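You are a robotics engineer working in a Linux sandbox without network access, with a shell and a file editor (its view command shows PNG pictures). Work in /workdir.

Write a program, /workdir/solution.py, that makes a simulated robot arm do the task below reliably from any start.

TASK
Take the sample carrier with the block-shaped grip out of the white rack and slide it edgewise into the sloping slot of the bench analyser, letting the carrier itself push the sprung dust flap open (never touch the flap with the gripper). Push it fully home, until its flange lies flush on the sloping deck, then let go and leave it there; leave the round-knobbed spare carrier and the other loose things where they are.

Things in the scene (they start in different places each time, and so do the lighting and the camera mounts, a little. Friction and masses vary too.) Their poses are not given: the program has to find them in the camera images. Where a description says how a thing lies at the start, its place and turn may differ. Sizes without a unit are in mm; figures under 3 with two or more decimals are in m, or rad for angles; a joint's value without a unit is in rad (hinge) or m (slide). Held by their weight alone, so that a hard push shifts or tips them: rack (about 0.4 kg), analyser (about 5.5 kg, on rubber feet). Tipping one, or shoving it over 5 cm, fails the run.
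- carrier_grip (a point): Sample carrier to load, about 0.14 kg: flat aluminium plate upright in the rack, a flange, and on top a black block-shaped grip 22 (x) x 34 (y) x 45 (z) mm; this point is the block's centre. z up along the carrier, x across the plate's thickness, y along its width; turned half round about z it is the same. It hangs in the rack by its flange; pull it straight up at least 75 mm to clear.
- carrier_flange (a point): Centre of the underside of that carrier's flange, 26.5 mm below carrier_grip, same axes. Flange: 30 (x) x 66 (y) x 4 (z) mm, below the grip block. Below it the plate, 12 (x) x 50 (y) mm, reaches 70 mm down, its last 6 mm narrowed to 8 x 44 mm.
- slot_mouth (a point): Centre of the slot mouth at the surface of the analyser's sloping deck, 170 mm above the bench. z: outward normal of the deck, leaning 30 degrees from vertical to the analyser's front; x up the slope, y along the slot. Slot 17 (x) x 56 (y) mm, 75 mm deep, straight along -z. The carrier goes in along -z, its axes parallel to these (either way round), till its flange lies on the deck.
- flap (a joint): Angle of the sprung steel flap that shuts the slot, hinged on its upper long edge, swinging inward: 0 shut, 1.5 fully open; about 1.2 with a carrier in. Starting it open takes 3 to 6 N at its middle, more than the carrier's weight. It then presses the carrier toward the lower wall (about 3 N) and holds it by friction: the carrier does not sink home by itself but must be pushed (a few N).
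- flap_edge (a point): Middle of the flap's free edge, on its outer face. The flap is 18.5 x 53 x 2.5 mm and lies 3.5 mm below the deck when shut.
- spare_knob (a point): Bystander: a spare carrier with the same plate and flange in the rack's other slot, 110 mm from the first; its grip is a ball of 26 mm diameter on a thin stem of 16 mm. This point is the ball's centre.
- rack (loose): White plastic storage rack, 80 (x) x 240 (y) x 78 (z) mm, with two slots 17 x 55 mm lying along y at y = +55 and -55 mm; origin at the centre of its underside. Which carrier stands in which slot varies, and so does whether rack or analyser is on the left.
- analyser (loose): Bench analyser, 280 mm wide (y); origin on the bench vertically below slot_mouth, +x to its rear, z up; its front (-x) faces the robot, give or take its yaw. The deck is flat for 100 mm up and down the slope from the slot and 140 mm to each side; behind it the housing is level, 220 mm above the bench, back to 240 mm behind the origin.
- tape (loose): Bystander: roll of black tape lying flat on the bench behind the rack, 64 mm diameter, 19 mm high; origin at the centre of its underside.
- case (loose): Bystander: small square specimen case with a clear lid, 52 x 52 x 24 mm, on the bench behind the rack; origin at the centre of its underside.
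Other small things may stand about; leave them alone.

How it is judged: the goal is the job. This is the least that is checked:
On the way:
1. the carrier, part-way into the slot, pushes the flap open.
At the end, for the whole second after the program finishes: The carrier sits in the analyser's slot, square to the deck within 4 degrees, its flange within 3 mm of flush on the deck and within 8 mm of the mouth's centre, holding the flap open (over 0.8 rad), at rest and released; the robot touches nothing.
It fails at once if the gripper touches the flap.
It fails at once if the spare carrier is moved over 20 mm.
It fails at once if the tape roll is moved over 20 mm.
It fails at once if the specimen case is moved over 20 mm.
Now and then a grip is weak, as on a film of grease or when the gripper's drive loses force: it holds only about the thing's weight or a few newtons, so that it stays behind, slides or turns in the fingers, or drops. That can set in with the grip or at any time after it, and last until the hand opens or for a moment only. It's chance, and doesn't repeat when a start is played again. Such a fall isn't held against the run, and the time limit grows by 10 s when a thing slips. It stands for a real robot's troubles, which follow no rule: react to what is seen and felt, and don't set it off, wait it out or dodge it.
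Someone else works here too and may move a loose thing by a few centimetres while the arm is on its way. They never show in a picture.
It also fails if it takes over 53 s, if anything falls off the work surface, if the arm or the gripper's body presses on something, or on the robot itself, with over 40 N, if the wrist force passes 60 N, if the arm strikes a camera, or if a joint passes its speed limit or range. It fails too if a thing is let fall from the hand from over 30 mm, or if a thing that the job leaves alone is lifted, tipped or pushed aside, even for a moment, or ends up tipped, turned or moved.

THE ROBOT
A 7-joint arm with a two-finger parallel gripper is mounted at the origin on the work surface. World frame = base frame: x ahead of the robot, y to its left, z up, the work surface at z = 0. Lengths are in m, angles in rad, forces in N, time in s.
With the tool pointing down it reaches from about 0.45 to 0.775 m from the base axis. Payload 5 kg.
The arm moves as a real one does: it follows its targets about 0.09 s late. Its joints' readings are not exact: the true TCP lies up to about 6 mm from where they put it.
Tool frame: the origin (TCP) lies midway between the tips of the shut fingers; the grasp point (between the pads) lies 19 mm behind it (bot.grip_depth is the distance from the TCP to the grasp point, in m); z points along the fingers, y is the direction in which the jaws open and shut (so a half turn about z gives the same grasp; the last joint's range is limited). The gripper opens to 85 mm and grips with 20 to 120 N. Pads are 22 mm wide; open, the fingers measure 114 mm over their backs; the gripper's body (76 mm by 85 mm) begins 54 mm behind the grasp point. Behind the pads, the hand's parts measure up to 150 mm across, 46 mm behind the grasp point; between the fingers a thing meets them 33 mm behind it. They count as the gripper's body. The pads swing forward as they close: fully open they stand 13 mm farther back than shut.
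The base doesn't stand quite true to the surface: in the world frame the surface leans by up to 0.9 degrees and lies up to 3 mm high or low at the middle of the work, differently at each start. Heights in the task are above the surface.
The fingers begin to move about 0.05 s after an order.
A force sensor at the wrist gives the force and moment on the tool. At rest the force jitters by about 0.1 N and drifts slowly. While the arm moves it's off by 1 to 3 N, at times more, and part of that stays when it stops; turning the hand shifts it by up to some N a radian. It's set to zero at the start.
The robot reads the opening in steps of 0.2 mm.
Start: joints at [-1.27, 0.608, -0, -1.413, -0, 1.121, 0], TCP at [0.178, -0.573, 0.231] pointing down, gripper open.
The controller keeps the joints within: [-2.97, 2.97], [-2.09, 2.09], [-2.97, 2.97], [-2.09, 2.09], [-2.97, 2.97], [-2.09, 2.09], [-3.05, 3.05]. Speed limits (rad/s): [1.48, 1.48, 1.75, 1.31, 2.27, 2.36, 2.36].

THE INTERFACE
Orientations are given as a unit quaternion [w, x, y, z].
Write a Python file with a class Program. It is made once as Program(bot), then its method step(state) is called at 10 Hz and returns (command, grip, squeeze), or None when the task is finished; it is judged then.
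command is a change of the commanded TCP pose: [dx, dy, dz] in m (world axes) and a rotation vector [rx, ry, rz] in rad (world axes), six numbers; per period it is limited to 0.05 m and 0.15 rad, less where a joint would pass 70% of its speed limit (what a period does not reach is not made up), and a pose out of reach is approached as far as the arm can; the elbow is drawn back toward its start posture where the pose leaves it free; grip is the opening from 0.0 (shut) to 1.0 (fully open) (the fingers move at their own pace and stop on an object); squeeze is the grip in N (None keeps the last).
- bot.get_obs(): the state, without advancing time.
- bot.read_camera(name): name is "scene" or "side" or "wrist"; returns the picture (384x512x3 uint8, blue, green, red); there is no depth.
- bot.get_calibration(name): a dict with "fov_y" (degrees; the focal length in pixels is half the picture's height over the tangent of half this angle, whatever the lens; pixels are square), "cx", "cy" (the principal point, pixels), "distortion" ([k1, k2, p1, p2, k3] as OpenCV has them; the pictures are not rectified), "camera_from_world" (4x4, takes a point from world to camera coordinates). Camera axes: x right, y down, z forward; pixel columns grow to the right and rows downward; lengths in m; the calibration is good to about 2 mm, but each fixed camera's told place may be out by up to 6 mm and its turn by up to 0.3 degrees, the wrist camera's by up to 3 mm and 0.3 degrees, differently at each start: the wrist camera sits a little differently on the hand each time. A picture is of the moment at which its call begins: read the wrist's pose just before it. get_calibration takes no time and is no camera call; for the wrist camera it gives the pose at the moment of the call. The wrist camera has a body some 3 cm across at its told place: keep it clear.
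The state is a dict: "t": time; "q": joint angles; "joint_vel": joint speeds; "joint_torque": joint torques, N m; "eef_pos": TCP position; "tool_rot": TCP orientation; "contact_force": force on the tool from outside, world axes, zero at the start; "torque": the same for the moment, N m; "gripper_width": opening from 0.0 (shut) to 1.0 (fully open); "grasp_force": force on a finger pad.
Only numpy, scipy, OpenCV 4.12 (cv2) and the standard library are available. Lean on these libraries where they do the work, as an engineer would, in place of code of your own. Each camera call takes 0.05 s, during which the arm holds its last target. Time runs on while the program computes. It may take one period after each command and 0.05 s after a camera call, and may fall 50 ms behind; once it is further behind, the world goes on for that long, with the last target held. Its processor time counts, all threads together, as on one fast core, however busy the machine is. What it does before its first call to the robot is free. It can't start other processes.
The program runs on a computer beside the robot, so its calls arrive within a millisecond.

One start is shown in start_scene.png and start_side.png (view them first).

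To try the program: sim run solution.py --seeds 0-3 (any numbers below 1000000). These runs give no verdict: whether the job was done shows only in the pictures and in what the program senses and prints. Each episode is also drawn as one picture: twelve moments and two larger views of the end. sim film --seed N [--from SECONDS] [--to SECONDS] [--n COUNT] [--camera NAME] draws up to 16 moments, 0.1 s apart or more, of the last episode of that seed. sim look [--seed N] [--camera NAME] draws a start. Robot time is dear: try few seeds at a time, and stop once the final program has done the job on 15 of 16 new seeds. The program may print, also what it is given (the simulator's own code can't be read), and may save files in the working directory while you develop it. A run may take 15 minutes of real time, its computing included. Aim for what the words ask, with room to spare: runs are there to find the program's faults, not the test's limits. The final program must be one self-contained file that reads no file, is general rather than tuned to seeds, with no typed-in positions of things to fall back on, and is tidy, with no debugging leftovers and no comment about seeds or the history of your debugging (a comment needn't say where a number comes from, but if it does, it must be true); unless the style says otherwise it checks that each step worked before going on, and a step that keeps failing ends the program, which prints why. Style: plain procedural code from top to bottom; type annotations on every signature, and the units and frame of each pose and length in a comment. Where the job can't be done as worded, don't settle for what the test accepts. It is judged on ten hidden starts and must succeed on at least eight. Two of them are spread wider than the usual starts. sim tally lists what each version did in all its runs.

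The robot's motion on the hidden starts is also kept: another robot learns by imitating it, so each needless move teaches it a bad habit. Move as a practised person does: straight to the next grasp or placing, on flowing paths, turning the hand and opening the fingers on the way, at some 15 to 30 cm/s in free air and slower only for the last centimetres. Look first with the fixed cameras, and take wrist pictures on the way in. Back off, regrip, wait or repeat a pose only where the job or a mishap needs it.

View /workdir/start_scene.png

View /workdir/start_side.png

```bash
cd /workdir; ls -la; sim --help; sim run --help; sim look --help; sim film --help; nproc; python3 -c "import cv2,scipy,numpy,sys;print(cv2.__version__,scipy.__version__,numpy.__version__,sys.version)"
```

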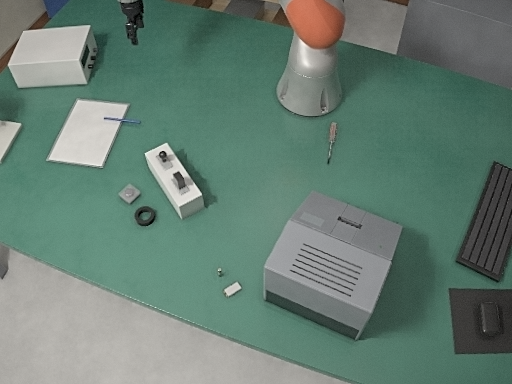

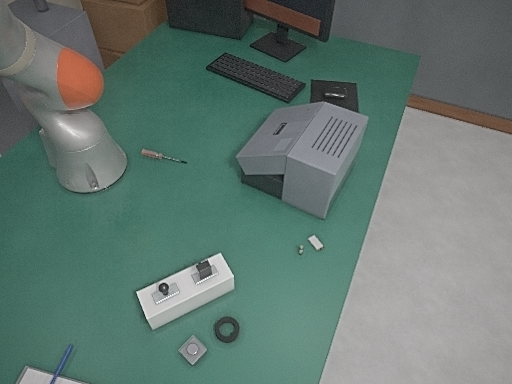

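```text
total 532
drwxr-xr-x  3 agent agent   4096 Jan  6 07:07 .
drwxr-xr-x 23 root  root    4096 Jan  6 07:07 ..
drwxr-xr-x  2 agent agent   4096 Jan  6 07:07 pics
-rw-r--r--  1 agent agent 259415 Jan  1  1970 start_scene.png
-rw-r--r--  1 agent agent 269040 Jan  1  1970 start_side.png
usage: sim [-h] {run,look,film,tally} ...

positional arguments:
  {run,look,film,tally}

options:
  -h, --help            show this help message and exit
usage: sim run [-h] [--seeds SEEDS] [--film] program

positional arguments:
  program

options:
  -h, --help     show this help message and exit
  --seeds SEEDS
  --film
usage: sim look [-h] [--seed SEED] [--camera CAMERA]

options:
  -h, --help       show this help message and exit
  --seed SEED
  --camera CAMERA
usage: sim film [-h] [--seed SEED] [--from START] [--to STOP] [--n N]
                [--camera CAMERA]

options:
  -h, --help       show this help message and exit
  --seed SEED
  --from START
  --to STOP
  --n N
  --camera CAMERA
4
4.12.0 1.16.1 2.3.5 3.13.15 (main, Aug  5 2026, 12:25:43) [GCC 15.3.0]
```

```bash
cd /workdir; for s in 0 1 2 3; do sim look --seed $s; done; sim look --seed 0 --camera wrist; ls pics; sim tally
```

```text
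picture: /workdir/pics/look_1.png
picture: /workdir/pics/look_2.png
picture: /workdir/pics/look_3.png
picture: /workdir/pics/look_4.png
picture: /workdir/pics/look_5.png
look_1.png
look_2.png
look_3.png
look_4.png
look_5.png
no runs yet
```

View /workdir/pics/look_1.png

View /workdir/pics/look_2.png

View /workdir/pics/look_5.png

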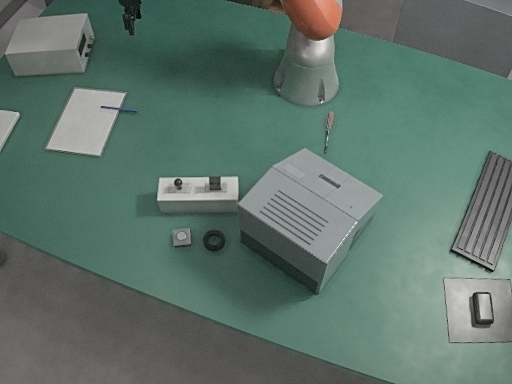

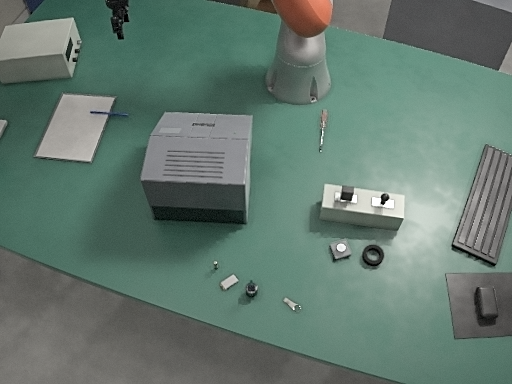

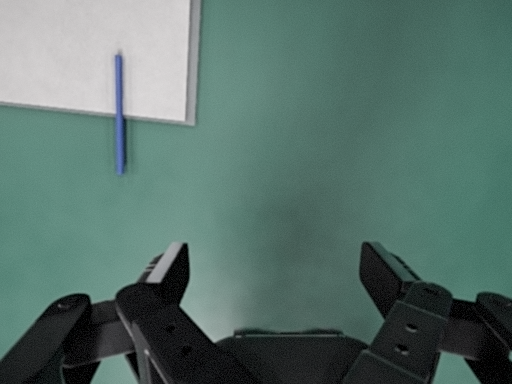

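```bash
cd /workdir; mkdir -p data; cat > grab.py <<'E'
import pickle, os, numpy as np, time
class Program:
    def __init__(self, bot):
        self.bot=bot
    def step(self, s):
        d={'state':s}
        for n in ('scene','side','wrist'):
            d[n+'_cal']=self.bot.get_calibration(n); d[n]=self.bot.read_camera(n)
        d['scene2']=self.bot.read_camera('scene')
        name='data/start_%d.pkl'%time.time_ns()
        pickle.dump(d,open(name,'wb'))
        print(name, self.bot.grip_depth)
        np.set_printoptions(precision=4,suppress=True)
        if len(os.listdir('data'))<2: print({k:v for k,v in d.items() if 'cal' in k or k=='state'})
        return None
E
time sim run grab.py --seeds 0-11; ls data pics
```

```text
seed 0: ran (1.5 s)
  peaks (forces smoothed over 0.04 s; joint_speed as a share of its limit): {'wrist_N': 0.05, 'joint_speed': 0.0}
  printed:
    data/start_1799219331343325249.pkl 0.0187
seed 1: ran (1.5 s)
  peaks (forces smoothed over 0.04 s; joint_speed as a share of its limit): {'wrist_N': 0.07, 'joint_speed': 0.0}
  printed:
    data/start_1799219331385813479.pkl 0.0187
seed 2: ran (1.5 s)
  peaks (forces smoothed over 0.04 s; joint_speed as a share of its limit): {'wrist_N': 0.03, 'joint_speed': 0.0}
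  printed:
    data/start_1799219332173526452.pkl 0.0187
seed 3: ran (1.5 s)
  peaks (forces smoothed over 0.04 s; joint_speed as a share of its limit): {'wrist_N': 0.04, 'joint_speed': 0.0}
  printed:
    data/start_1799219331216711808.pkl 0.0187
    {'state': {'t': 0.0, 'q': array([-1.27  ,  0.6078, -0.    , -1.4132,  0.    ,  1.1206,  0.    ]), 'joint_vel': array([ 0.0004,  0.0019, -0.0006, -0.0013, -0.0003, -0.0013,  0.0002]), 'joint_torque': array([ -0.8896, -58.5163,  -0.93  ,  23.8332,  -0.6794,   0.0093,
             0.0076]), 'eef_pos': array([ 0.1778, -0.573 ,  0.2313]), 'tool_rot': array([-0.    ,  0.8051, -0.5932, -0.    ]), 'contact_force': array([0., 0., 0.]), 'torque': array([-0.0044, -0.0061, -0.0094]), 'grasp_force': 0.0, 'gripper_width': 1.0009953161592504}, 'scene_cal': {'fov_y': 41.29943713520111, 'cx': 259.13811739009054, 'cy': 191.921165378497, 'distortion': array([-0.2218,  0.    ,  0.    ,  0.    ,  0.    ]), 'camera_from_world': array([[-0.3427,  0.9394, -0.0062,  0.1838],
           [ 0.8044,  0.29  , -0.5185, -0.4216],
           [-0.4853, -0.1827, -0.855 ,  1.86  ],
           [ 0.    ,  0.    ,  0.    ,  1.    ]])}, 'side_cal': {'fov_y': 52.98474332665783, 'cx': 245.30435738142424, 'cy': 185.1871626883117, 'distortion': array([-0.0187,  0.    ,  0.    ,  0.    ,  0.    ]), 'camera_from_world': array([[ 0.9075,  0.4196,  0.0196, -0.528 ],
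           [ 0.3408, -0.7081, -0.6184, -0.1048],
           [-0.2456,  0.5679, -0.7856,  1.3423],
           [ 0.    ,  0.    ,  0.    ,  1.    ]])}, 'wrist_cal': {'fov_y': 68.14645564515077, 'cx': 258.61204425167904, 'cy': 193.8289202941586, 'distortion': array([-0.0055,  0.    ,  0.    ,  0.    ,  0.    ]), 'camera_from_world': array([[-0.9552, -0.2961,  0.0011,  0.0061],
           [-0.2851,  0.9208,  0.2663,  0.545 ],
           [-0.0799,  0.254 , -0.9639,  0.5378],
           [ 0.    ,  0.    ,  0.    ,  1.    ]])}}
seed 4: ran (1.5 s)
  peaks (forces smoothed over 0.04 s; joint_speed as a share of its limit): {'wrist_N': 0.03, 'joint_speed': 0.0}
  printed:
    data/start_1799219335512667781.pkl 0.0187
seed 5: ran (1.5 s)
  peaks (forces smoothed over 0.04 s; joint_speed as a share of its limit): {'wrist_N': 0.02, 'joint_speed': 0.0}
  printed:
    data/start_1799219335246402860.pkl 0.0187
seed 6: ran (1.5 s)
  peaks (forces smoothed over 0.04 s; joint_speed as a share of its limit): {'wrist_N': 0.02, 'joint_speed': 0.0}
  printed:
    data/start_1799219335512740591.pkl 0.0187
seed 7: ran (1.5 s)
  peaks (forces smoothed over 0.04 s; joint_speed as a share of its limit): {'wrist_N': 0.03, 'joint_speed': 0.0}
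  printed:
    data/start_1799219336363181409.pkl 0.0187
seed 8: ran (1.5 s)
  peaks (forces smoothed over 0.04 s; joint_speed as a share of its limit): {'wrist_N': 0.05, 'joint_speed': 0.0}
  printed:
    data/start_1799219339464198747.pkl 0.0187
seed 9: ran (1.5 s)
  peaks (forces smoothed over 0.04 s; joint_speed as a share of its limit): {'wrist_N': 0.02, 'joint_speed': 0.0}
  printed:
    data/start_1799219340585995490.pkl 0.0187
seed 10: ran (1.5 s)
  peaks (forces smoothed over 0.04 s; joint_speed as a share of its limit): {'wrist_N': 0.02, 'joint_speed': 0.0}
  printed:
    data/start_1799219340051712897.pkl 0.0187
seed 11: ran (1.5 s)
  peaks (forces smoothed over 0.04 s; joint_speed as a share of its limit): {'wrist_N': 0.03, 'joint_speed': 0.0}
  printed:
    data/start_1799219340620838214.pkl 0.0187
12 run
data:
start_1799219331216711808.pkl
start_1799219331343325249.pkl
start_1799219331385813479.pkl
start_1799219332173526452.pkl
start_1799219335246402860.pkl
start_1799219335512667781.pkl
start_1799219335512740591.pkl
start_1799219336363181409.pkl
start_1799219339464198747.pkl
start_1799219340051712897.pkl
start_1799219340585995490.pkl
start_1799219340620838214.pkl

pics:
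look_1.png
look_2.png
look_3.png
look_4.png
look_5.png

real	0m12.897s
user	0m0.035s
sys	0m0.004s
```

```bash
cd /workdir/data; i=0; for n in 1343325249 1385813479 2173526452 1216711808 5512667781 5246402860 5512740591 6363181409 9464198747; do mv start_179921933$n.pkl s$i.pkl; i=$((i+1)); done; mv start_1799219340585995490.pkl s9.pkl; mv start_1799219340051712897.pkl s10.pkl; mv start_1799219340620838214.pkl s11.pkl; cd ..; cat > v.py <<'E'
import pickle,cv2,numpy as np
from scipy.spatial.transform import Rotation as R
np.set_printoptions(precision=4,suppress=True)
D=[pickle.load(open(f'data/s{i}.pkl','rb')) for i in range(12)]
for c in ('scene','side'):
    cv2.imwrite(f'pics/m_{c}.png',np.vstack([np.hstack([D[r*3+k][c] for k in range(3)]) for r in range(4)]))
for d in D:
    for c in ('scene','side'):
        T=np.linalg.inv(d[c+'_cal']['camera_from_world']); print(c,T[:3,3],round(d[c+'_cal']['fov_y'],1),d[c+'_cal']['distortion'][0].round(3),end=' ')
    s=d['state'];Rt=R.from_quat(s['tool_rot'],scalar_first=True).as_matrix()
    T=np.linalg.inv(d['wrist_cal']['camera_from_world'])
    print(Rt.T@(T[:3,3]-s['eef_pos']),Rt.T@T[:3,2],Rt.T@T[:3,0],round(d['wrist_cal']['fov_y'],1),d['wrist_cal']['distortion'][0].round(3))
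print(Rt)
E
python3 v.py
```

View /workdir/pics/m_scene.png

View /workdir/pics/m_side.png

```text
scene [1.307  0.2931 1.3809] 41.3 -0.222 side [ 0.8802 -0.6428  0.9974] 53.0 -0.019 [ 0.0686 -0.0064 -0.1419] [-0.2663  0.001   0.9639] [-0.0002  1.     -0.0011] 68.1 -0.006
scene [1.326  0.2843 1.3283] 41.3 -0.222 side [ 0.8921 -0.6193  1.0114] 53.0 -0.019 [ 0.0686 -0.0064 -0.1419] [-0.2663  0.001   0.9639] [-0.0002  1.     -0.0011] 68.1 -0.006
scene [1.3223 0.2966 1.3661] 41.3 -0.222 side [ 0.873  -0.6269  1.03  ] 53.0 -0.019 [ 0.0686 -0.0064 -0.1419] [-0.2663  0.001   0.9639] [-0.0002  1.     -0.0011] 68.1 -0.006
scene [1.3048 0.2894 1.373 ] 41.3 -0.222 side [ 0.8446 -0.6149  1.0001] 53.0 -0.019 [ 0.0686 -0.0064 -0.1419] [-0.2663  0.001   0.9639] [-0.0002  1.     -0.0011] 68.1 -0.006
scene [1.3347 0.324  1.3584] 41.3 -0.222 side [ 0.9042 -0.6445  1.0313] 53.0 -0.019 [ 0.0686 -0.0064 -0.1419] [-0.2663  0.001   0.9639] [-0.0002  1.     -0.0011] 68.1 -0.006
scene [1.3133 0.2749 1.3642] 41.3 -0.222 side [ 0.8628 -0.6365  1.0108] 53.0 -0.019 [ 0.0686 -0.0064 -0.1419] [-0.2663  0.001   0.9639] [-0.0002  1.     -0.0011] 68.1 -0.006
scene [1.3229 0.2953 1.3639] 41.3 -0.222 side [ 0.8909 -0.6365  1.0111] 53.0 -0.019 [ 0.0686 -0.0064 -0.1419] [-0.2663  0.001   0.9639] [-0.0002  1.     -0.0011] 68.1 -0.006
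scene [1.2914 0.2711 1.3466] 41.3 -0.222 side [ 0.8543 -0.6511  1.016 ] 53.0 -0.019 [ 0.0686 -0.0064 -0.1419] [-0.2663  0.001   0.9639] [-0.0002  1.     -0.0011] 68.1 -0.006
scene [1.3469 0.3055 1.3322] 41.3 -0.222 side [ 0.8999 -0.6315  1.0379] 53.0 -0.019 [ 0.0686 -0.0064 -0.1419] [-0.2663  0.001   0.9639] [-0.0002  1.     -0.0011] 68.1 -0.006
scene [1.3277 0.3189 1.3391] 41.3 -0.222 side [ 0.9033 -0.6124  1.0226] 53.0 -0.019 [ 0.0686 -0.0064 -0.1419] [-0.2663  0.001   0.9639] [-0.0002  1.     -0.0011] 68.1 -0.006
scene [1.3236 0.3018 1.3558] 41.3 -0.222 side [ 0.9076 -0.6215  1.034 ] 53.0 -0.019 [ 0.0686 -0.0064 -0.1419] [-0.2663  0.001   0.9639] [-0.0002  1.     -0.0011] 68.1 -0.006
scene [1.2934 0.3278 1.3612] 41.3 -0.222 side [ 0.8806 -0.6314  1.0453] 53.0 -0.019 [ 0.0686 -0.0064 -0.1419] [-0.2663  0.001   0.9639] [-0.0002  1.     -0.0011] 68.1 -0.006
[[ 0.2963 -0.9551 -0.    ]
 [-0.9551 -0.2963  0.    ]
 [-0.     -0.     -1.    ]]
```

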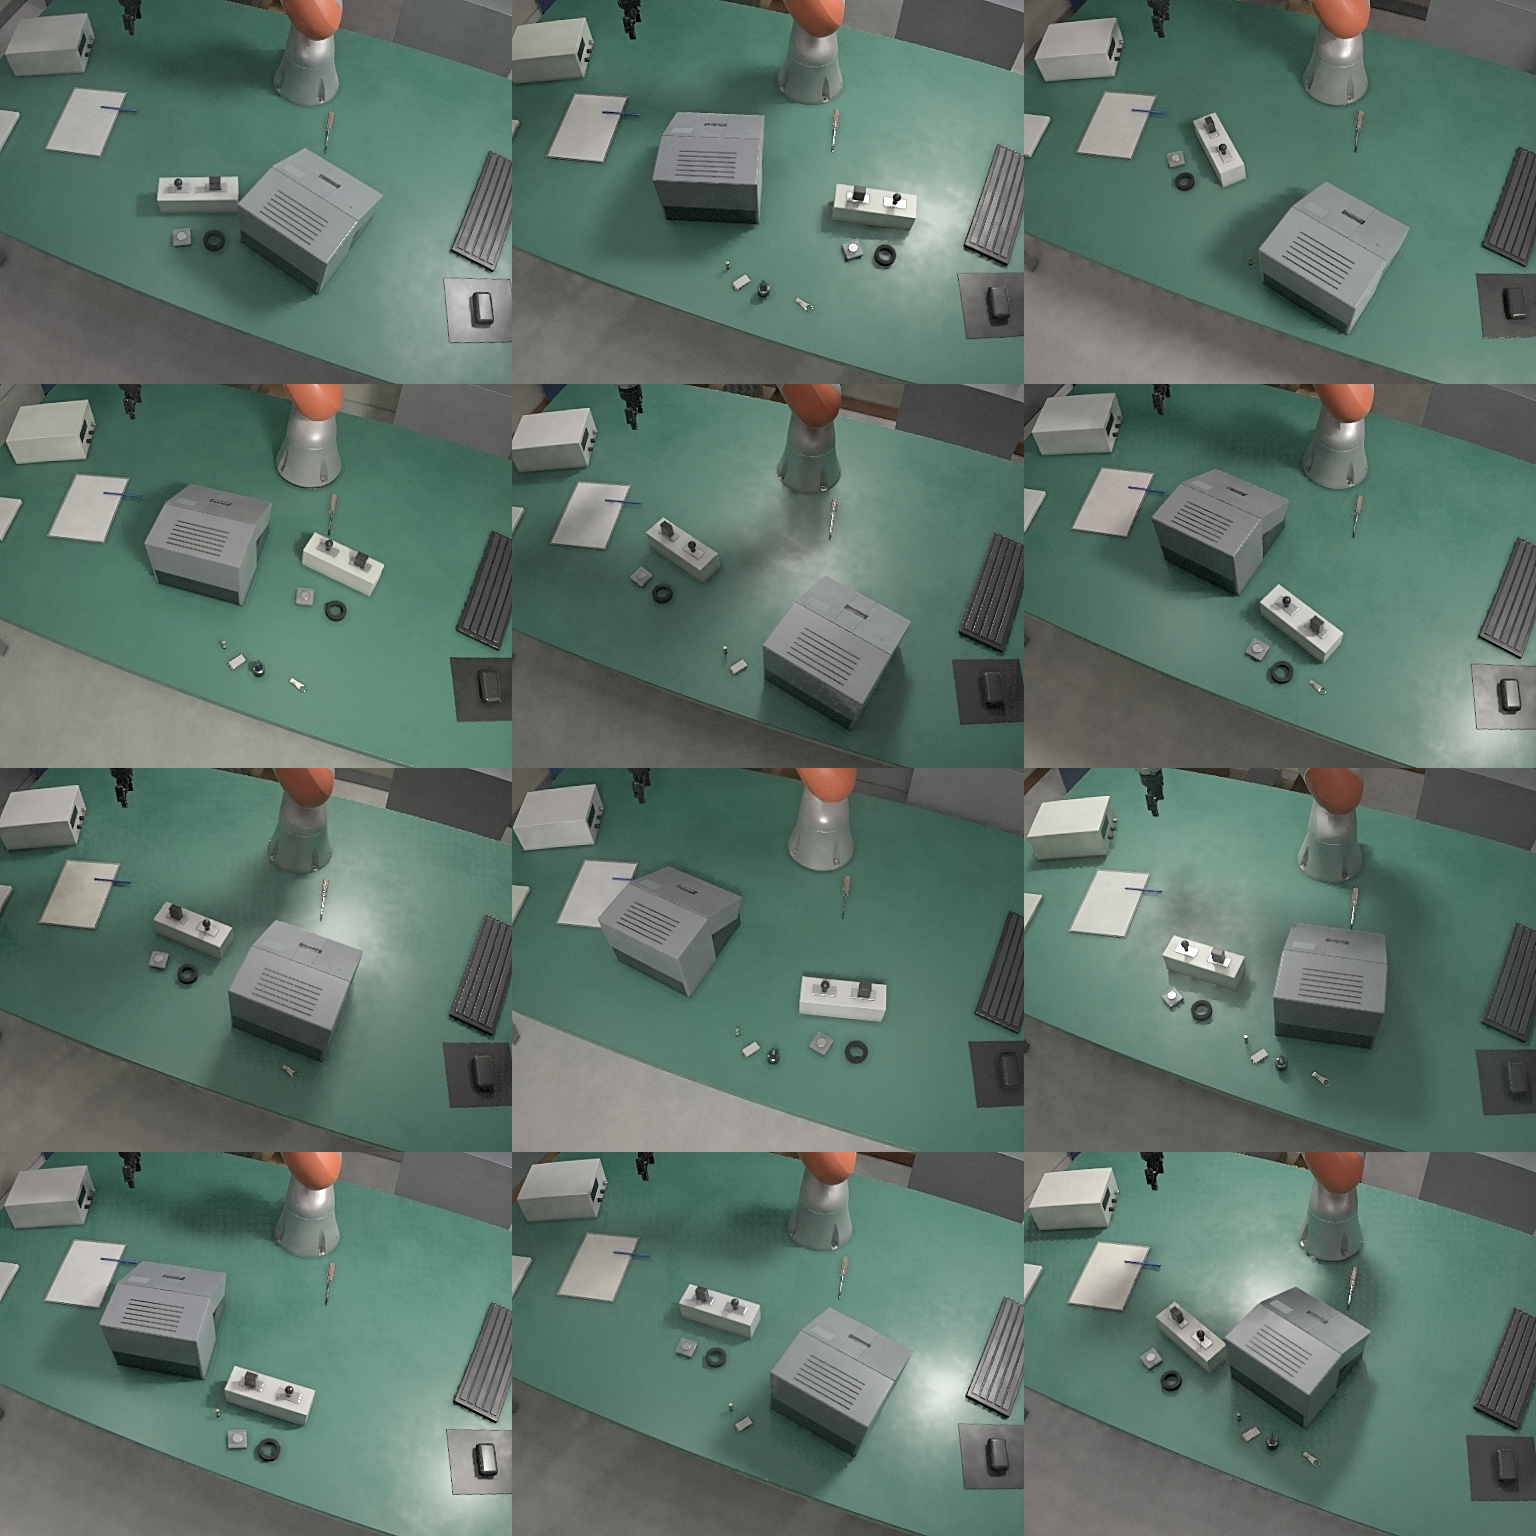

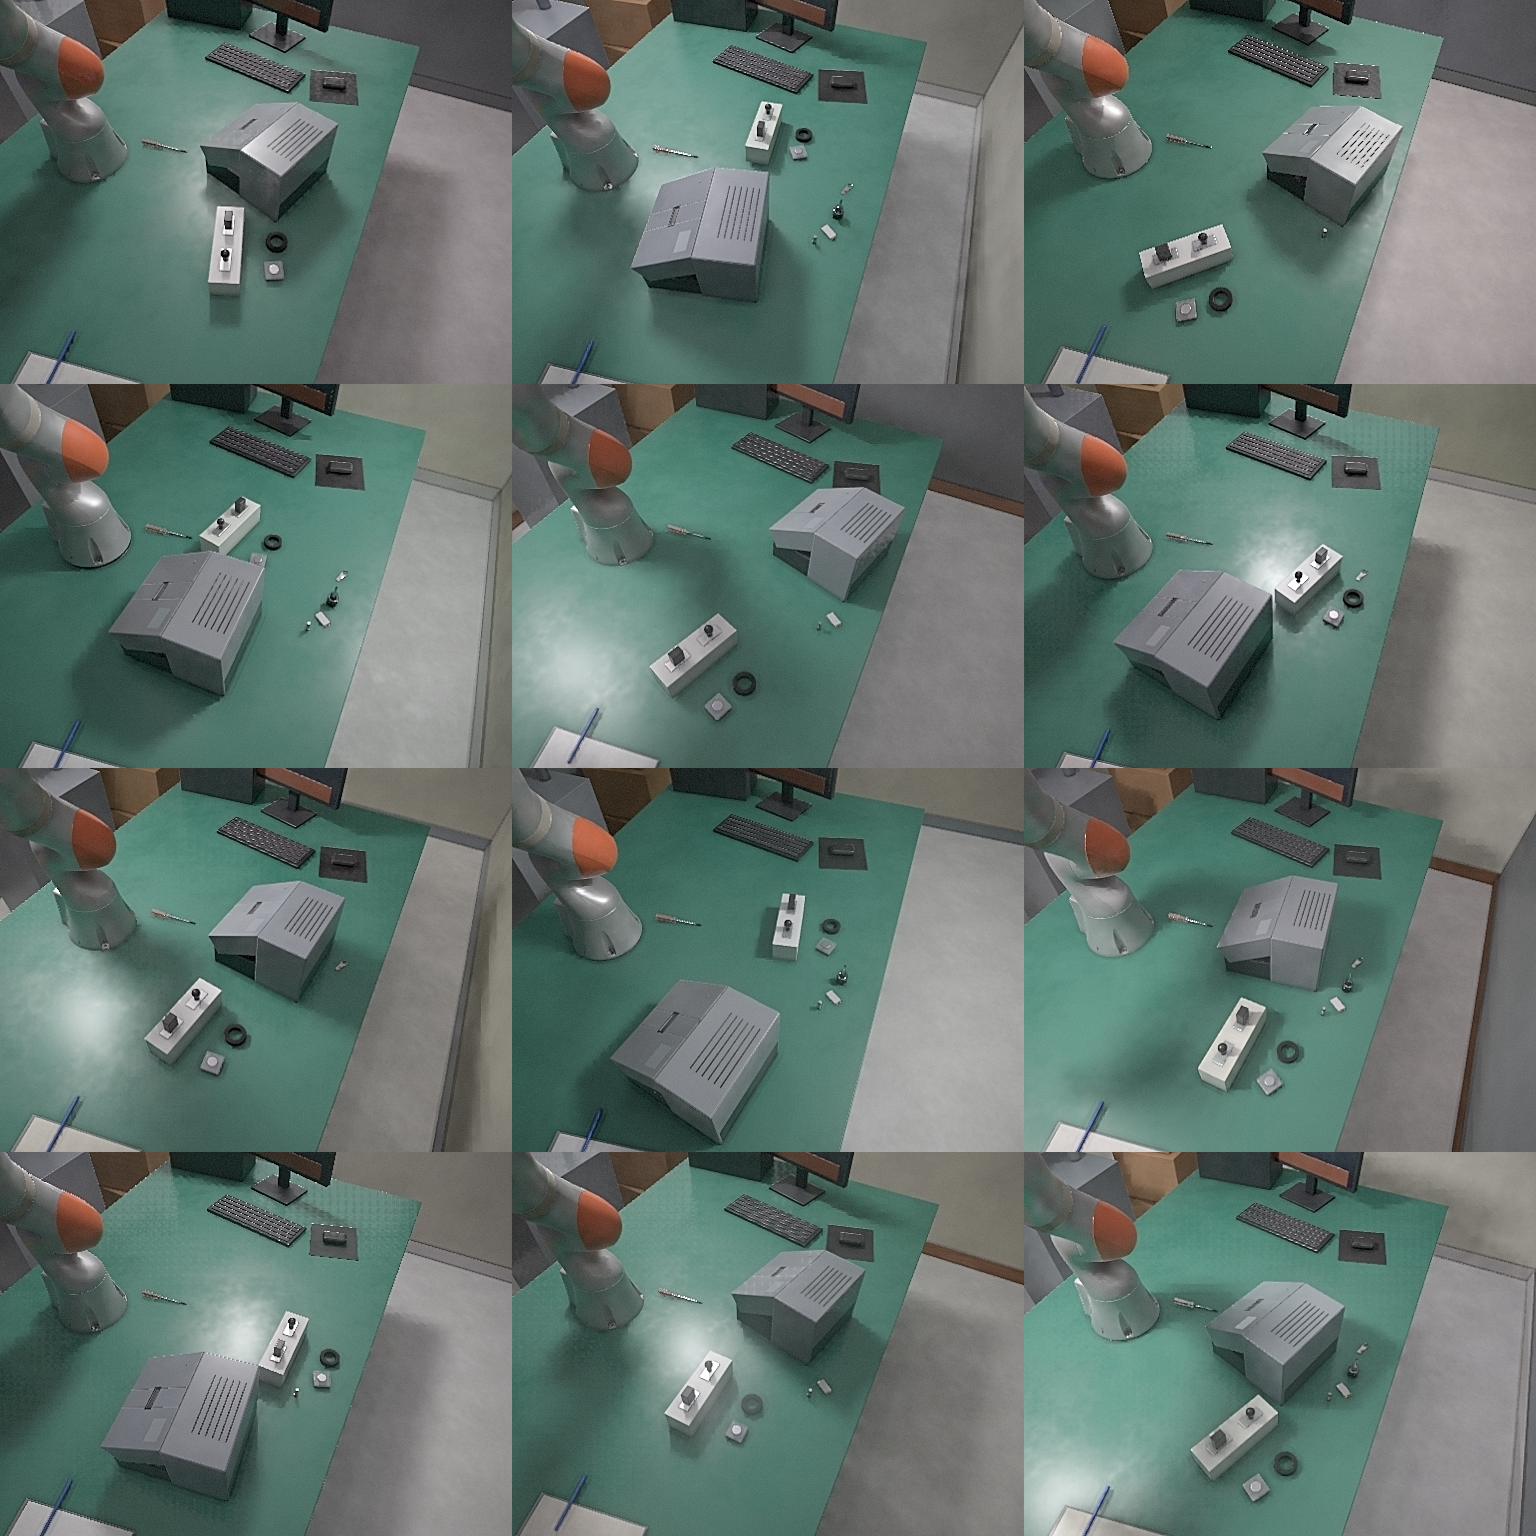

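```bash
cd /workdir; cat > v2.py <<'E'
import pickle,cv2,numpy as np
D=[pickle.load(open(f'data/s{i}.pkl','rb')) for i in range(12)]
def z(i,c,x,y,w=200,k=4): return cv2.resize(D[i][c][y:y+w,x:x+w],None,fx=k,fy=k,interpolation=cv2.INTER_CUBIC)
cv2.imwrite('pics/z.png',np.vstack([np.hstack([z(7,'side',85,184),z(5,'scene',100,50)]),np.hstack([z(8,'side',130,90),z(8,'side',160,215,133,6)[:800,:800] if 0 else cv2.resize(D[8]['side'][215:335,160:280],(800,800),interpolation=cv2.INTER_CUBIC)])]))
E
python3 v2.py
```

View /workdir/pics/z.png

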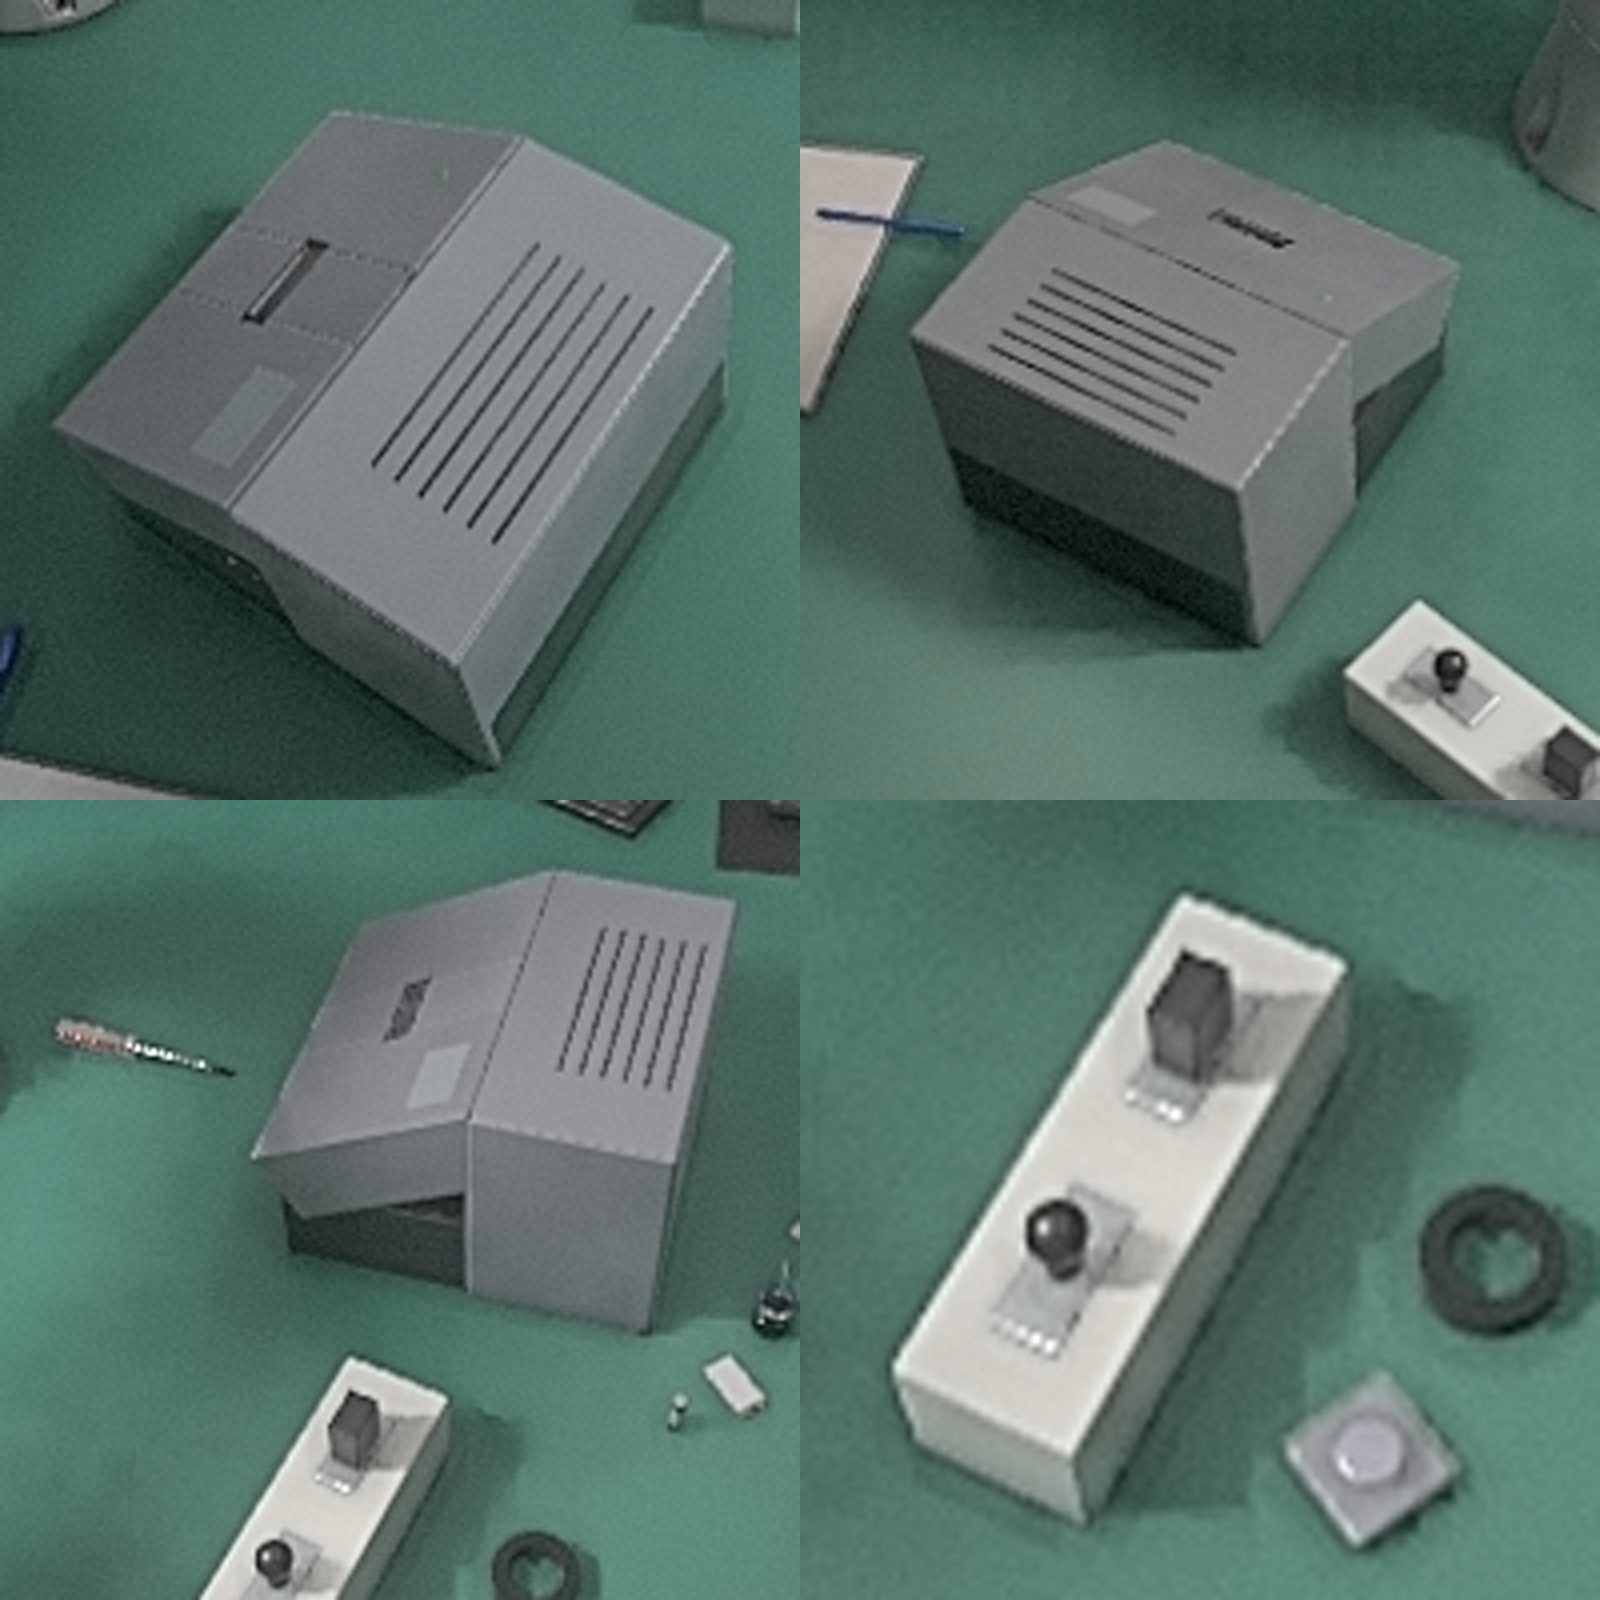

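```bash
cd /workdir; cat > vis0.py <<'E'
import pickle,cv2,numpy as np,time
from typing import NamedTuple
from scipy.spatial.transform import Rotation
from scipy.optimize import least_squares
from scipy import ndimage
np.set_printoptions(precision=4,suppress=True,linewidth=160)
class View(NamedTuple):
    image: np.ndarray
    matrix: np.ndarray
    distortion: np.ndarray
    from_world: np.ndarray
def mkview(img,c):
    f=img.shape[0]/2/np.tan(np.radians(c['fov_y'])/2)
    return View(img.astype(np.float32),np.array([[f,0,c['cx']],[0,f,c['cy']],[0,0,1]]),np.array(c['distortion']),np.array(c['camera_from_world']))
def pose(p=(0,0,0),r=(0,0,0)):
    T=np.eye(4);T[:3,:3]=Rotation.from_rotvec(r).as_matrix();T[:3,3]=p;return T
def apply(T,p): return p@T[:3,:3].T+T[:3,3]
def project(v,p):
    c=apply(v.from_world,p); xy=c[...,:2]/np.maximum(c[...,2:],1e-3)
    r2=np.minimum((xy**2).sum(-1,keepdims=True),1.2)
    return xy*(1+v.distortion[0]*r2)*v.matrix[0,0]+v.matrix[:2,2]
def sample(img,px): 
    return cv2.remap(img,px.astype(np.float32),None,cv2.INTER_LINEAR,borderMode=cv2.BORDER_REPLICATE)
def rect(x0,x1,y0,y1,z):
    c=[(x0,y0,z),(x1,y0,z),(x1,y1,z),(x0,y1,z)]
    return [(c[i],c[(i+1)%4]) for i in range(4)]
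def points(segs,step):
    P=[];Tn=[]
    for a,b in np.array(segs,float):
        L=np.linalg.norm(b-a);n=max(2,int(L/step))
        P+= [a+(b-a)*(i+.5)/n for i in range(n)];Tn+=[(b-a)/L]*n
    return np.array(P),np.array(Tn)
CELL=.005
GX=np.arange(.1,1.15,CELL);GY=np.arange(-.85,.85,CELL)
def edge_maps(views,z):
    g=np.stack(np.broadcast_arrays(GX[:,None],GY[None],z),-1)
    out=np.zeros((12,len(GX),len(GY)),np.float32)
    for v in views:
        im=sample(np.log(cv2.GaussianBlur(v.image,(0,0),.7)+20),project(v,g))
        gx=cv2.Sobel(im,-1,0,1)/8;gy=cv2.Sobel(im,-1,1,0)/8
        m=cv2.transform(gx*gx+gy*gy,np.ones((1,3)));c=cv2.transform(gx*gx-gy*gy,np.ones((1,3)));s=cv2.transform(2*gx*gy,np.ones((1,3)))
        w=1/(m+.05**2)
        for k in range(12):
            a=float(2*k*np.pi/12)
            e=np.maximum(-(c*np.float32(np.cos(a))+s*np.float32(np.sin(a)))*w,0)
            out[k]+=e*e
    return out
def search(views,segs,yaws):
    P,Tn=points(segs,.02)
    maps={z:edge_maps(views,z) for z in set(P[:,2].round(4))}
    m=56;best=np.zeros((len(GX)-2*m+20,len(GY)-2*m),np.float32);by=best.copy()
    nx,ny=best.shape
    for yaw in yaws:
        T=pose(r=(0,0,yaw));p=apply(T,P);t=apply(T,Tn)
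        k=np.round(np.arctan2(t[:,1],t[:,0])/np.pi*12).astype(int)%12
        ij=np.round(p[:,:2]/CELL).astype(int)+(m-20,m)
        s=np.zeros_like(best)
        for (i,j),kk,z in zip(ij,k,P[:,2].round(4)):
            w=maps[z][kk,max(i,0):i+nx,j:j+ny]; s[max(-i,0):max(-i,0)+len(w)]+=w
        s/=len(P)*len(views)
        by[s>best]=yaw;best=np.maximum(best,s)
    pk=np.argwhere(best==cv2.dilate(best,np.ones((15,15))))
    pk=sorted(pk,key=lambda q:-best[tuple(q)])[:3]
    return [(best[i,j],GX[i+m-20],GY[j+m],by[i,j]) for i,j in pk]
def fit(views,segs,T,sigma,reaches,step):
    P,Tn=points(segs,step)
    x=np.zeros(6)
    for reach in reaches:
        Tc=T@pose(x[:3]*sigma[:3],x[3:]*sigma[3:]);obs=[]
        for v in views:
            a=project(v,apply(Tc,P));t=project(v,apply(Tc,P+Tn*1e-3))-a;t/=np.linalg.norm(t,axis=1,keepdims=True)
            n=t[:,::-1]*(1,-1);o=np.arange(-reach-1,reach+1.01,.25)
            pr=sum(sample(v.image,a[:,None]+n[:,None]*o[None,:,None]+t[:,None]*k) for k in(-1,0,1))/3
            g=np.linalg.norm(pr[:,4:]-pr[:,:-4],axis=2);o=o[2:-2]
            j=(g*np.exp(-.5*(o/reach)**2)).argmax(1)
            ok=(g[np.arange(len(j)),j]>6)&(a>2).all(1)&(a<(509,381)).all(1)
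            obs.append((v,P[ok],n[ok],(a+n*o[j][:,None])[ok]))
        def res(x):
            Tc=T@pose(x[:3]*sigma[:3],x[3:]*sigma[3:])
            return np.concatenate([((project(v,apply(Tc,p))-e)*n).sum(1) for v,p,n,e in obs]+[x*.5])
        r=least_squares(res,x,loss='cauchy',f_scale=max(.7,reach/4),max_nfev=8);x=r.x
    return T@pose(x[:3]*sigma[:3],x[3:]*sigma[3:]),(abs(r.fun[:-6])<1.2).sum()/len(P)/len(views)
F=.1*np.cos(np.pi/6)
AN=rect(F,.24,-.14,.14,.22)+[((-F,-.14,.12),(-F,.14,.12))]
AN2=AN+[((-F,y,.12),(F,y,.22)) for y in(-.14,.14)]
RK=rect(-.04,.04,-.12,.12,.078)
SLOT=pose((0,0,.17),(0,-np.pi/6,0))
def draw(im,v,T,segs,col=(0,0,255),k=1):
    for a,b in project(v,apply(T,np.array(segs,float))):
        cv2.line(im,tuple((((a+.5)*k-.5)*16).astype(int)),tuple((((b+.5)*k-.5)*16).astype(int)),col,1,cv2.LINE_AA,4)
if __name__=='__main__':
    out=[];tops=[];res={}
    for i in range(12):
        d=pickle.load(open(f'data/s{i}.pkl','rb'));V=[mkview(d[c],d[c+'_cal']) for c in('scene','side')]
        t=time.time();a=search(V,AN,np.radians(np.arange(-75,76,3)));r=search(V,RK,np.radians(np.arange(-90,90,4)));t1=time.time()
        sg=np.array([.02,.02,.004,.01,.01,.1])
        A,qa=fit(V,AN2,pose((a[0][1],a[0][2],0),(0,0,a[0][3])),sg,(4,2),.015)
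        Rk,qr=fit(V,RK,pose((r[0][1],r[0][2],0),(0,0,r[0][3])),sg,(3,2),.01)
        def s(T): return '%.3f %.3f %.4f r=%.3f b=%.0f yaw=%.0f'%(*T[:3,3],np.hypot(*T[:2,3]),np.degrees(np.arctan2(T[1,3],T[0,3])),np.degrees(np.arctan2(T[1,0],T[0,0])))
        print(i,'%.2f %.2f'%(t1-t,time.time()-t1),np.array([q[0] for q in a]).round(2),np.array([q[0] for q in r]).round(2),s(A),'%.2f |'%qa,s(Rk),'%.2f'%qr)
        res[i]=(A,Rk)
        im=d['scene'].copy();draw(im,V[0],A,AN2);draw(im,V[0],Rk,RK);out.append(im)
        g=np.stack(np.broadcast_arrays(np.arange(.26,.06,-.001)[:,None],np.arange(.16,-.16,-.001)[None],.22),-1)
        g2=np.stack(np.broadcast_arrays(np.arange(.11,-.11,-.001)[:,None],np.arange(.16,-.16,-.001)[None],0),-1)
        tops.append(np.vstack([sample(V[1].image,project(V[1],apply(A,g))),sample(V[1].image,project(V[1],apply(A@SLOT,g2)))]))
    cv2.imwrite('pics/m.png',np.vstack([np.hstack(out[r*3:r*3+3]) for r in range(4)]))
    cv2.imwrite('pics/z.png',cv2.resize(np.mean(tops,0),None,fx=2,fy=2))
    pickle.dump(res,open('data/poses.pkl','wb'))
E
OMP_NUM_THREADS=1 python3 vis0.py
```

View /workdir/pics/m.png

View /workdir/pics/z.png

```text
0 0.10 0.03 [0.55 0.42 0.36] [0.8  0.51 0.5 ] 0.495 0.219 0.0046 r=0.541 b=24 yaw=-17 0.76 | 0.607 -0.148 0.0127 r=0.624 b=-14 yaw=22 0.88
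1 0.09 0.02 [0.63 0.35 0.32] [0.82 0.59 0.48] 0.430 -0.180 -0.0074 r=0.466 b=-23 yaw=15 0.86 | 0.479 0.337 -0.0051 r=0.586 b=35 yaw=9 0.98
2 0.09 0.02 [0.62 0.36 0.31] [0.73 0.51 0.5 ] 0.638 0.239 -0.0030 r=0.681 b=21 yaw=-14 0.77 | 0.451 -0.248 -0.0254 r=0.515 b=-29 yaw=-43 0.81
3 0.09 0.02 [0.63 0.32 0.3 ] [0.76 0.6  0.6 ] 0.412 -0.173 -0.0062 r=0.447 b=-23 yaw=3 0.90 | 0.417 0.231 -0.0056 r=0.476 b=29 yaw=-10 0.91
4 0.09 0.02 [0.69 0.4  0.32] [0.85 0.52 0.47] 0.622 0.313 -0.0017 r=0.696 b=27 yaw=-14 0.98 | 0.510 -0.276 0.0051 r=0.580 b=-28 yaw=-18 0.98
5 0.09 0.02 [0.63 0.38 0.33] [0.81 0.57 0.57] 0.384 -0.215 -0.0008 r=0.440 b=-29 yaw=-7 0.94 | 0.674 0.109 0.0051 r=0.683 b=9 yaw=-20 0.98
6 0.09 0.02 [0.7  0.36 0.29] [0.82 0.57 0.5 ] 0.523 0.176 0.0029 r=0.552 b=19 yaw=-5 0.99 | 0.498 -0.208 0.0063 r=0.540 b=-23 yaw=-7 0.98
7 0.09 0.02 [0.7  0.29 0.28] [0.76 0.54 0.46] 0.459 -0.296 -0.0032 r=0.546 b=-33 yaw=-9 0.96 | 0.595 0.239 0.0066 r=0.641 b=22 yaw=12 0.97
8 0.09 0.02 [0.5  0.3  0.27] [0.79 0.44 0.43] 0.478 0.150 -0.0047 r=0.501 b=17 yaw=10 0.88 | 0.587 -0.225 -0.0188 r=0.628 b=-21 yaw=-2 0.90
9 0.10 0.02 [0.59 0.37 0.32] [0.89 0.57 0.49] 0.479 -0.278 -0.0053 r=0.554 b=-30 yaw=9 0.92 | 0.686 0.113 -0.0073 r=0.696 b=9 yaw=2 1.00
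10 0.09 0.02 [0.54 0.36 0.3 ] [0.74 0.49 0.47] 0.536 0.286 0.0067 r=0.607 b=28 yaw=-12 0.76 | 0.504 -0.167 0.0009 r=0.531 b=-18 yaw=0 0.65
11 0.09 0.02 [0.69 0.44 0.4 ] [0.89 0.55 0.54] 0.475 0.103 -0.0002 r=0.486 b=12 yaw=-16 0.92 | 0.601 -0.259 0.0045 r=0.655 b=-23 yaw=-21 1.00
[ WARN:0@1.914] global loadsave.cpp:1063 imwrite_ Unsupported depth image for selected encoder is fallbacked to CV_8U.
```

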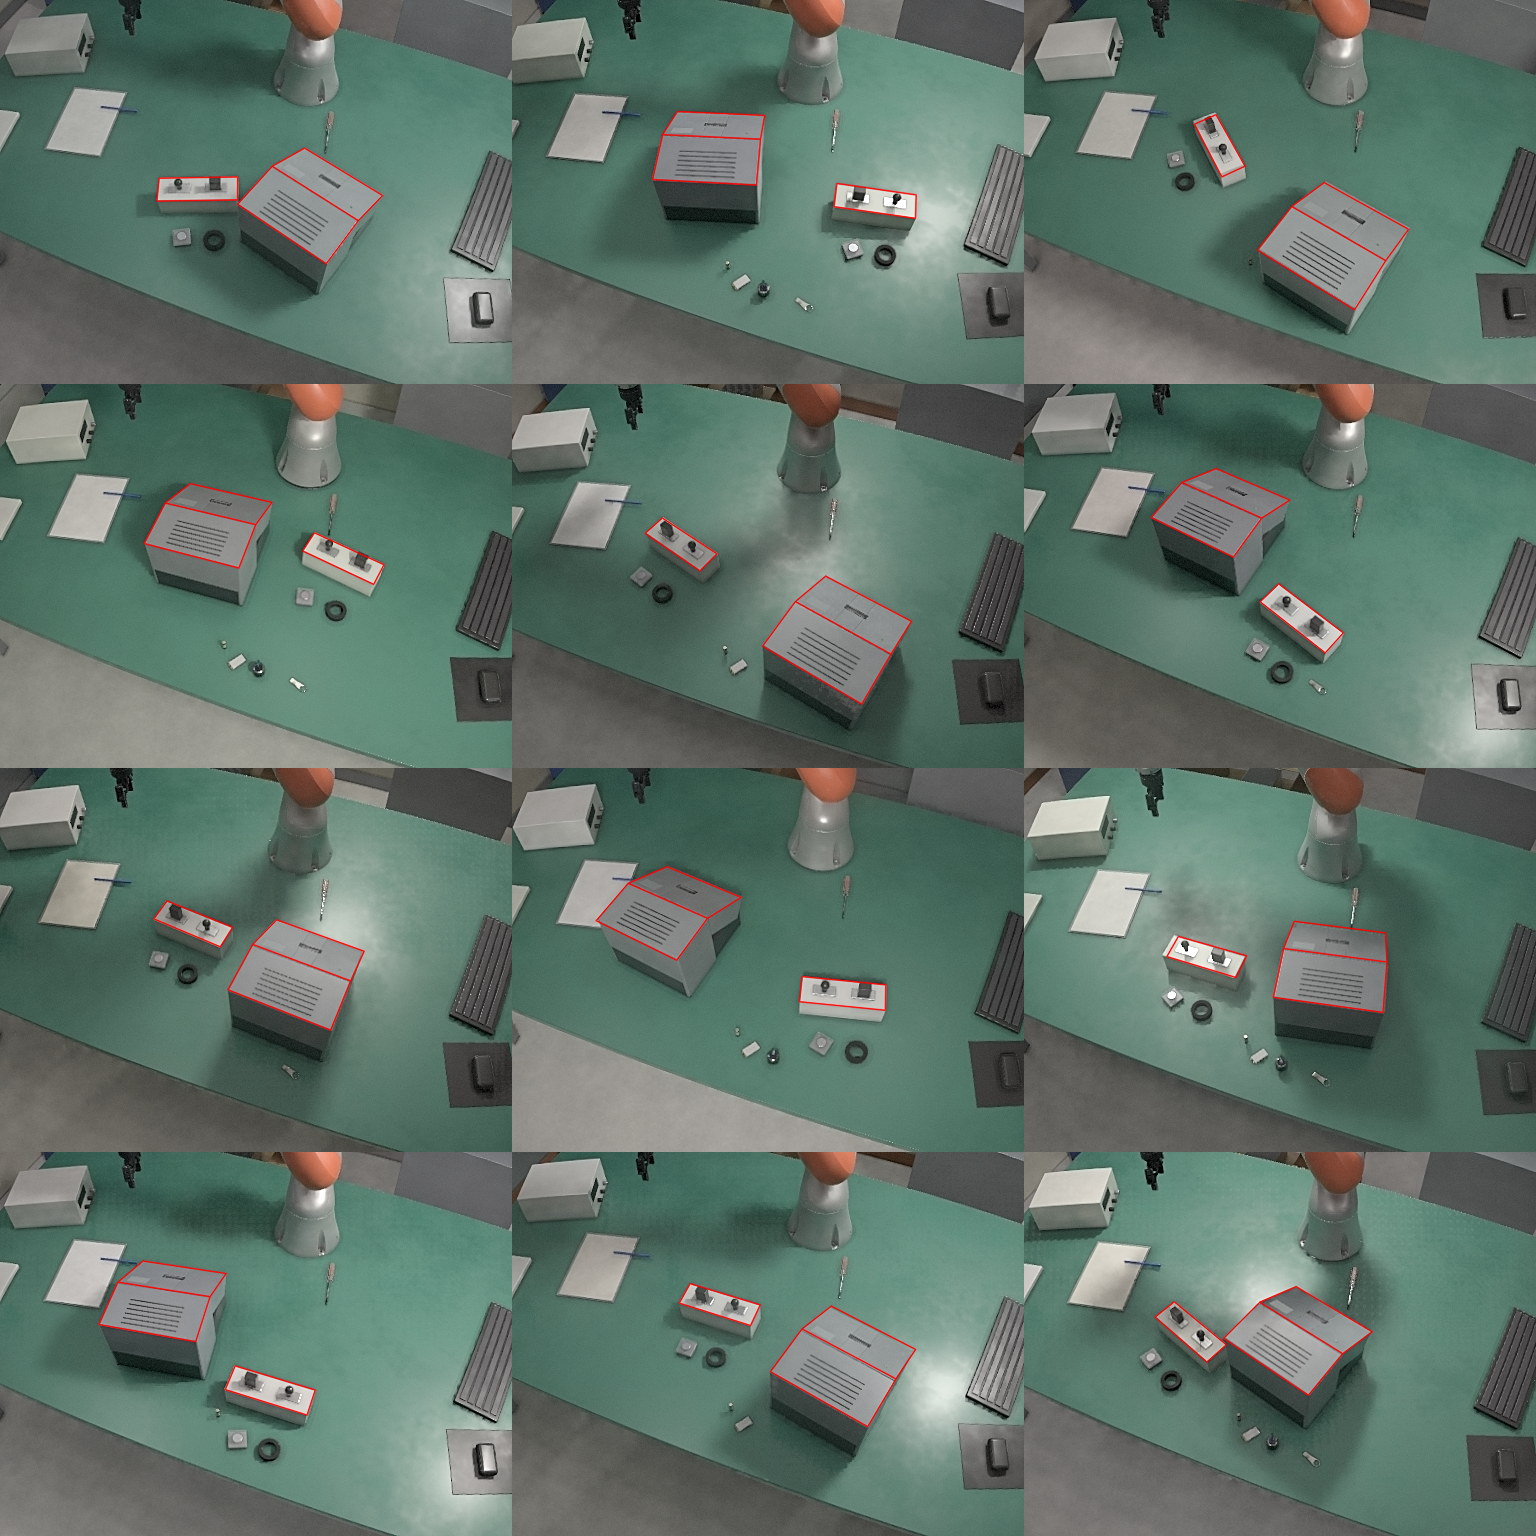

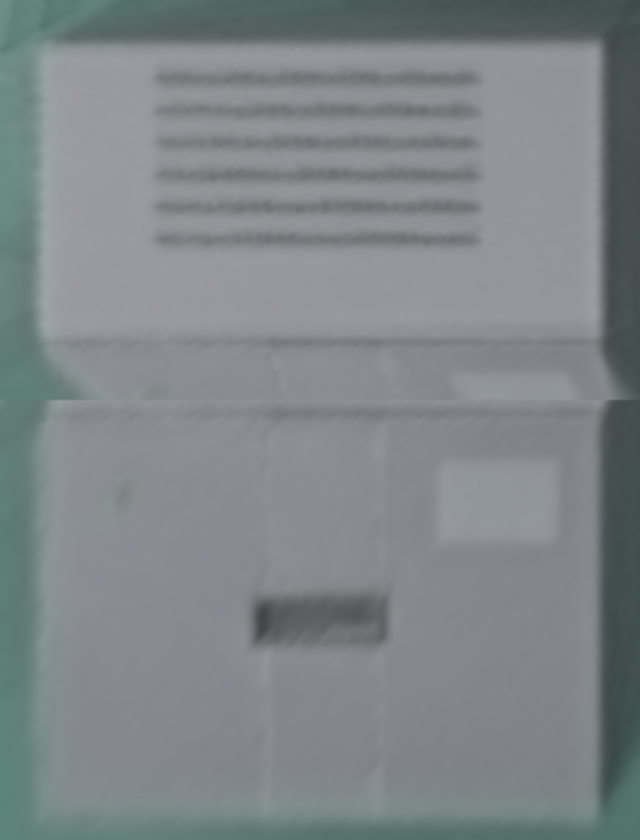

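```bash
cd /workdir; cat > reach.py <<'E'
from vis0 import *
P=pickle.load(open('data/poses.pkl','rb'))
def q4(T):
    w=T[:3,3]-T[:3,2]*.2807-(0,0,.36); return np.arccos(np.clip((w@w-.42**2-.4**2)/(2*.42*.4),-1,1))
def tool(C,phi,up): return C@pose((0,0,.0315+up),(0,np.radians(phi),0))@pose(r=(np.pi,0,0))
for i,(A,R) in P.items():
    ph=np.arange(0,46)
    ok=[p for p in ph if max(q4(tool(A@SLOT,p,u)) for u in(0,.04,.09))<2.05]
    s=f'{i} slot needs tilt>={ok[0] if ok else None} (elbow at tilt 0: {q4(tool(A@SLOT,0,.08)):.2f})'
    for y in(-.055,.055):
        for fl in(0,np.pi):
            ok=[p for p in ph if all(.4<q4(tool(R@pose((0,y,.078),(0,0,fl)),p,u))<2.05 for u in(0,.09))]
            s+=f' | y{y} flip{fl:.0f} <={ok[-1] if ok else None}'
    print(s)
E
python3 reach.py
```

```text
0 slot needs tilt>=0 (elbow at tilt 0: 2.01) | y-0.055 flip0 <=35 | y-0.055 flip3 <=45 | y0.055 flip0 <=45 | y0.055 flip3 <=45
1 slot needs tilt>=19 (elbow at tilt 0: 2.21) | y-0.055 flip0 <=45 | y-0.055 flip3 <=35 | y0.055 flip0 <=45 | y0.055 flip3 <=45
2 slot needs tilt>=0 (elbow at tilt 0: 1.70) | y-0.055 flip0 <=45 | y-0.055 flip3 <=22 | y0.055 flip0 <=45 | y0.055 flip3 <=30
3 slot needs tilt>=29 (elbow at tilt 0: 2.36) | y-0.055 flip0 <=45 | y-0.055 flip3 <=4 | y0.055 flip0 <=45 | y0.055 flip3 <=28
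4 slot needs tilt>=0 (elbow at tilt 0: 1.56) | y-0.055 flip0 <=45 | y-0.055 flip3 <=39 | y0.055 flip0 <=45 | y0.055 flip3 <=32
5 slot needs tilt>=28 (elbow at tilt 0: 2.36) | y-0.055 flip0 <=32 | y-0.055 flip3 <=45 | y0.055 flip0 <=20 | y0.055 flip3 <=45
6 slot needs tilt>=5 (elbow at tilt 0: 2.10) | y-0.055 flip0 <=45 | y-0.055 flip3 <=32 | y0.055 flip0 <=45 | y0.055 flip3 <=22
7 slot needs tilt>=6 (elbow at tilt 0: 2.11) | y-0.055 flip0 <=33 | y-0.055 flip3 <=45 | y0.055 flip0 <=30 | y0.055 flip3 <=45
8 slot needs tilt>=17 (elbow at tilt 0: 2.27) | y-0.055 flip0 <=26 | y-0.055 flip3 <=45 | y0.055 flip0 <=35 | y0.055 flip3 <=45
9 slot needs tilt>=0 (elbow at tilt 0: 1.99) | y-0.055 flip0 <=18 | y-0.055 flip3 <=45 | y0.055 flip0 <=15 | y0.055 flip3 <=45
10 slot needs tilt>=0 (elbow at tilt 0: 1.84) | y-0.055 flip0 <=45 | y-0.055 flip3 <=33 | y0.055 flip0 <=45 | y0.055 flip3 <=22
11 slot needs tilt>=19 (elbow at tilt 0: 2.25) | y-0.055 flip0 <=29 | y-0.055 flip3 <=45 | y0.055 flip0 <=30 | y0.055 flip3 <=45
```

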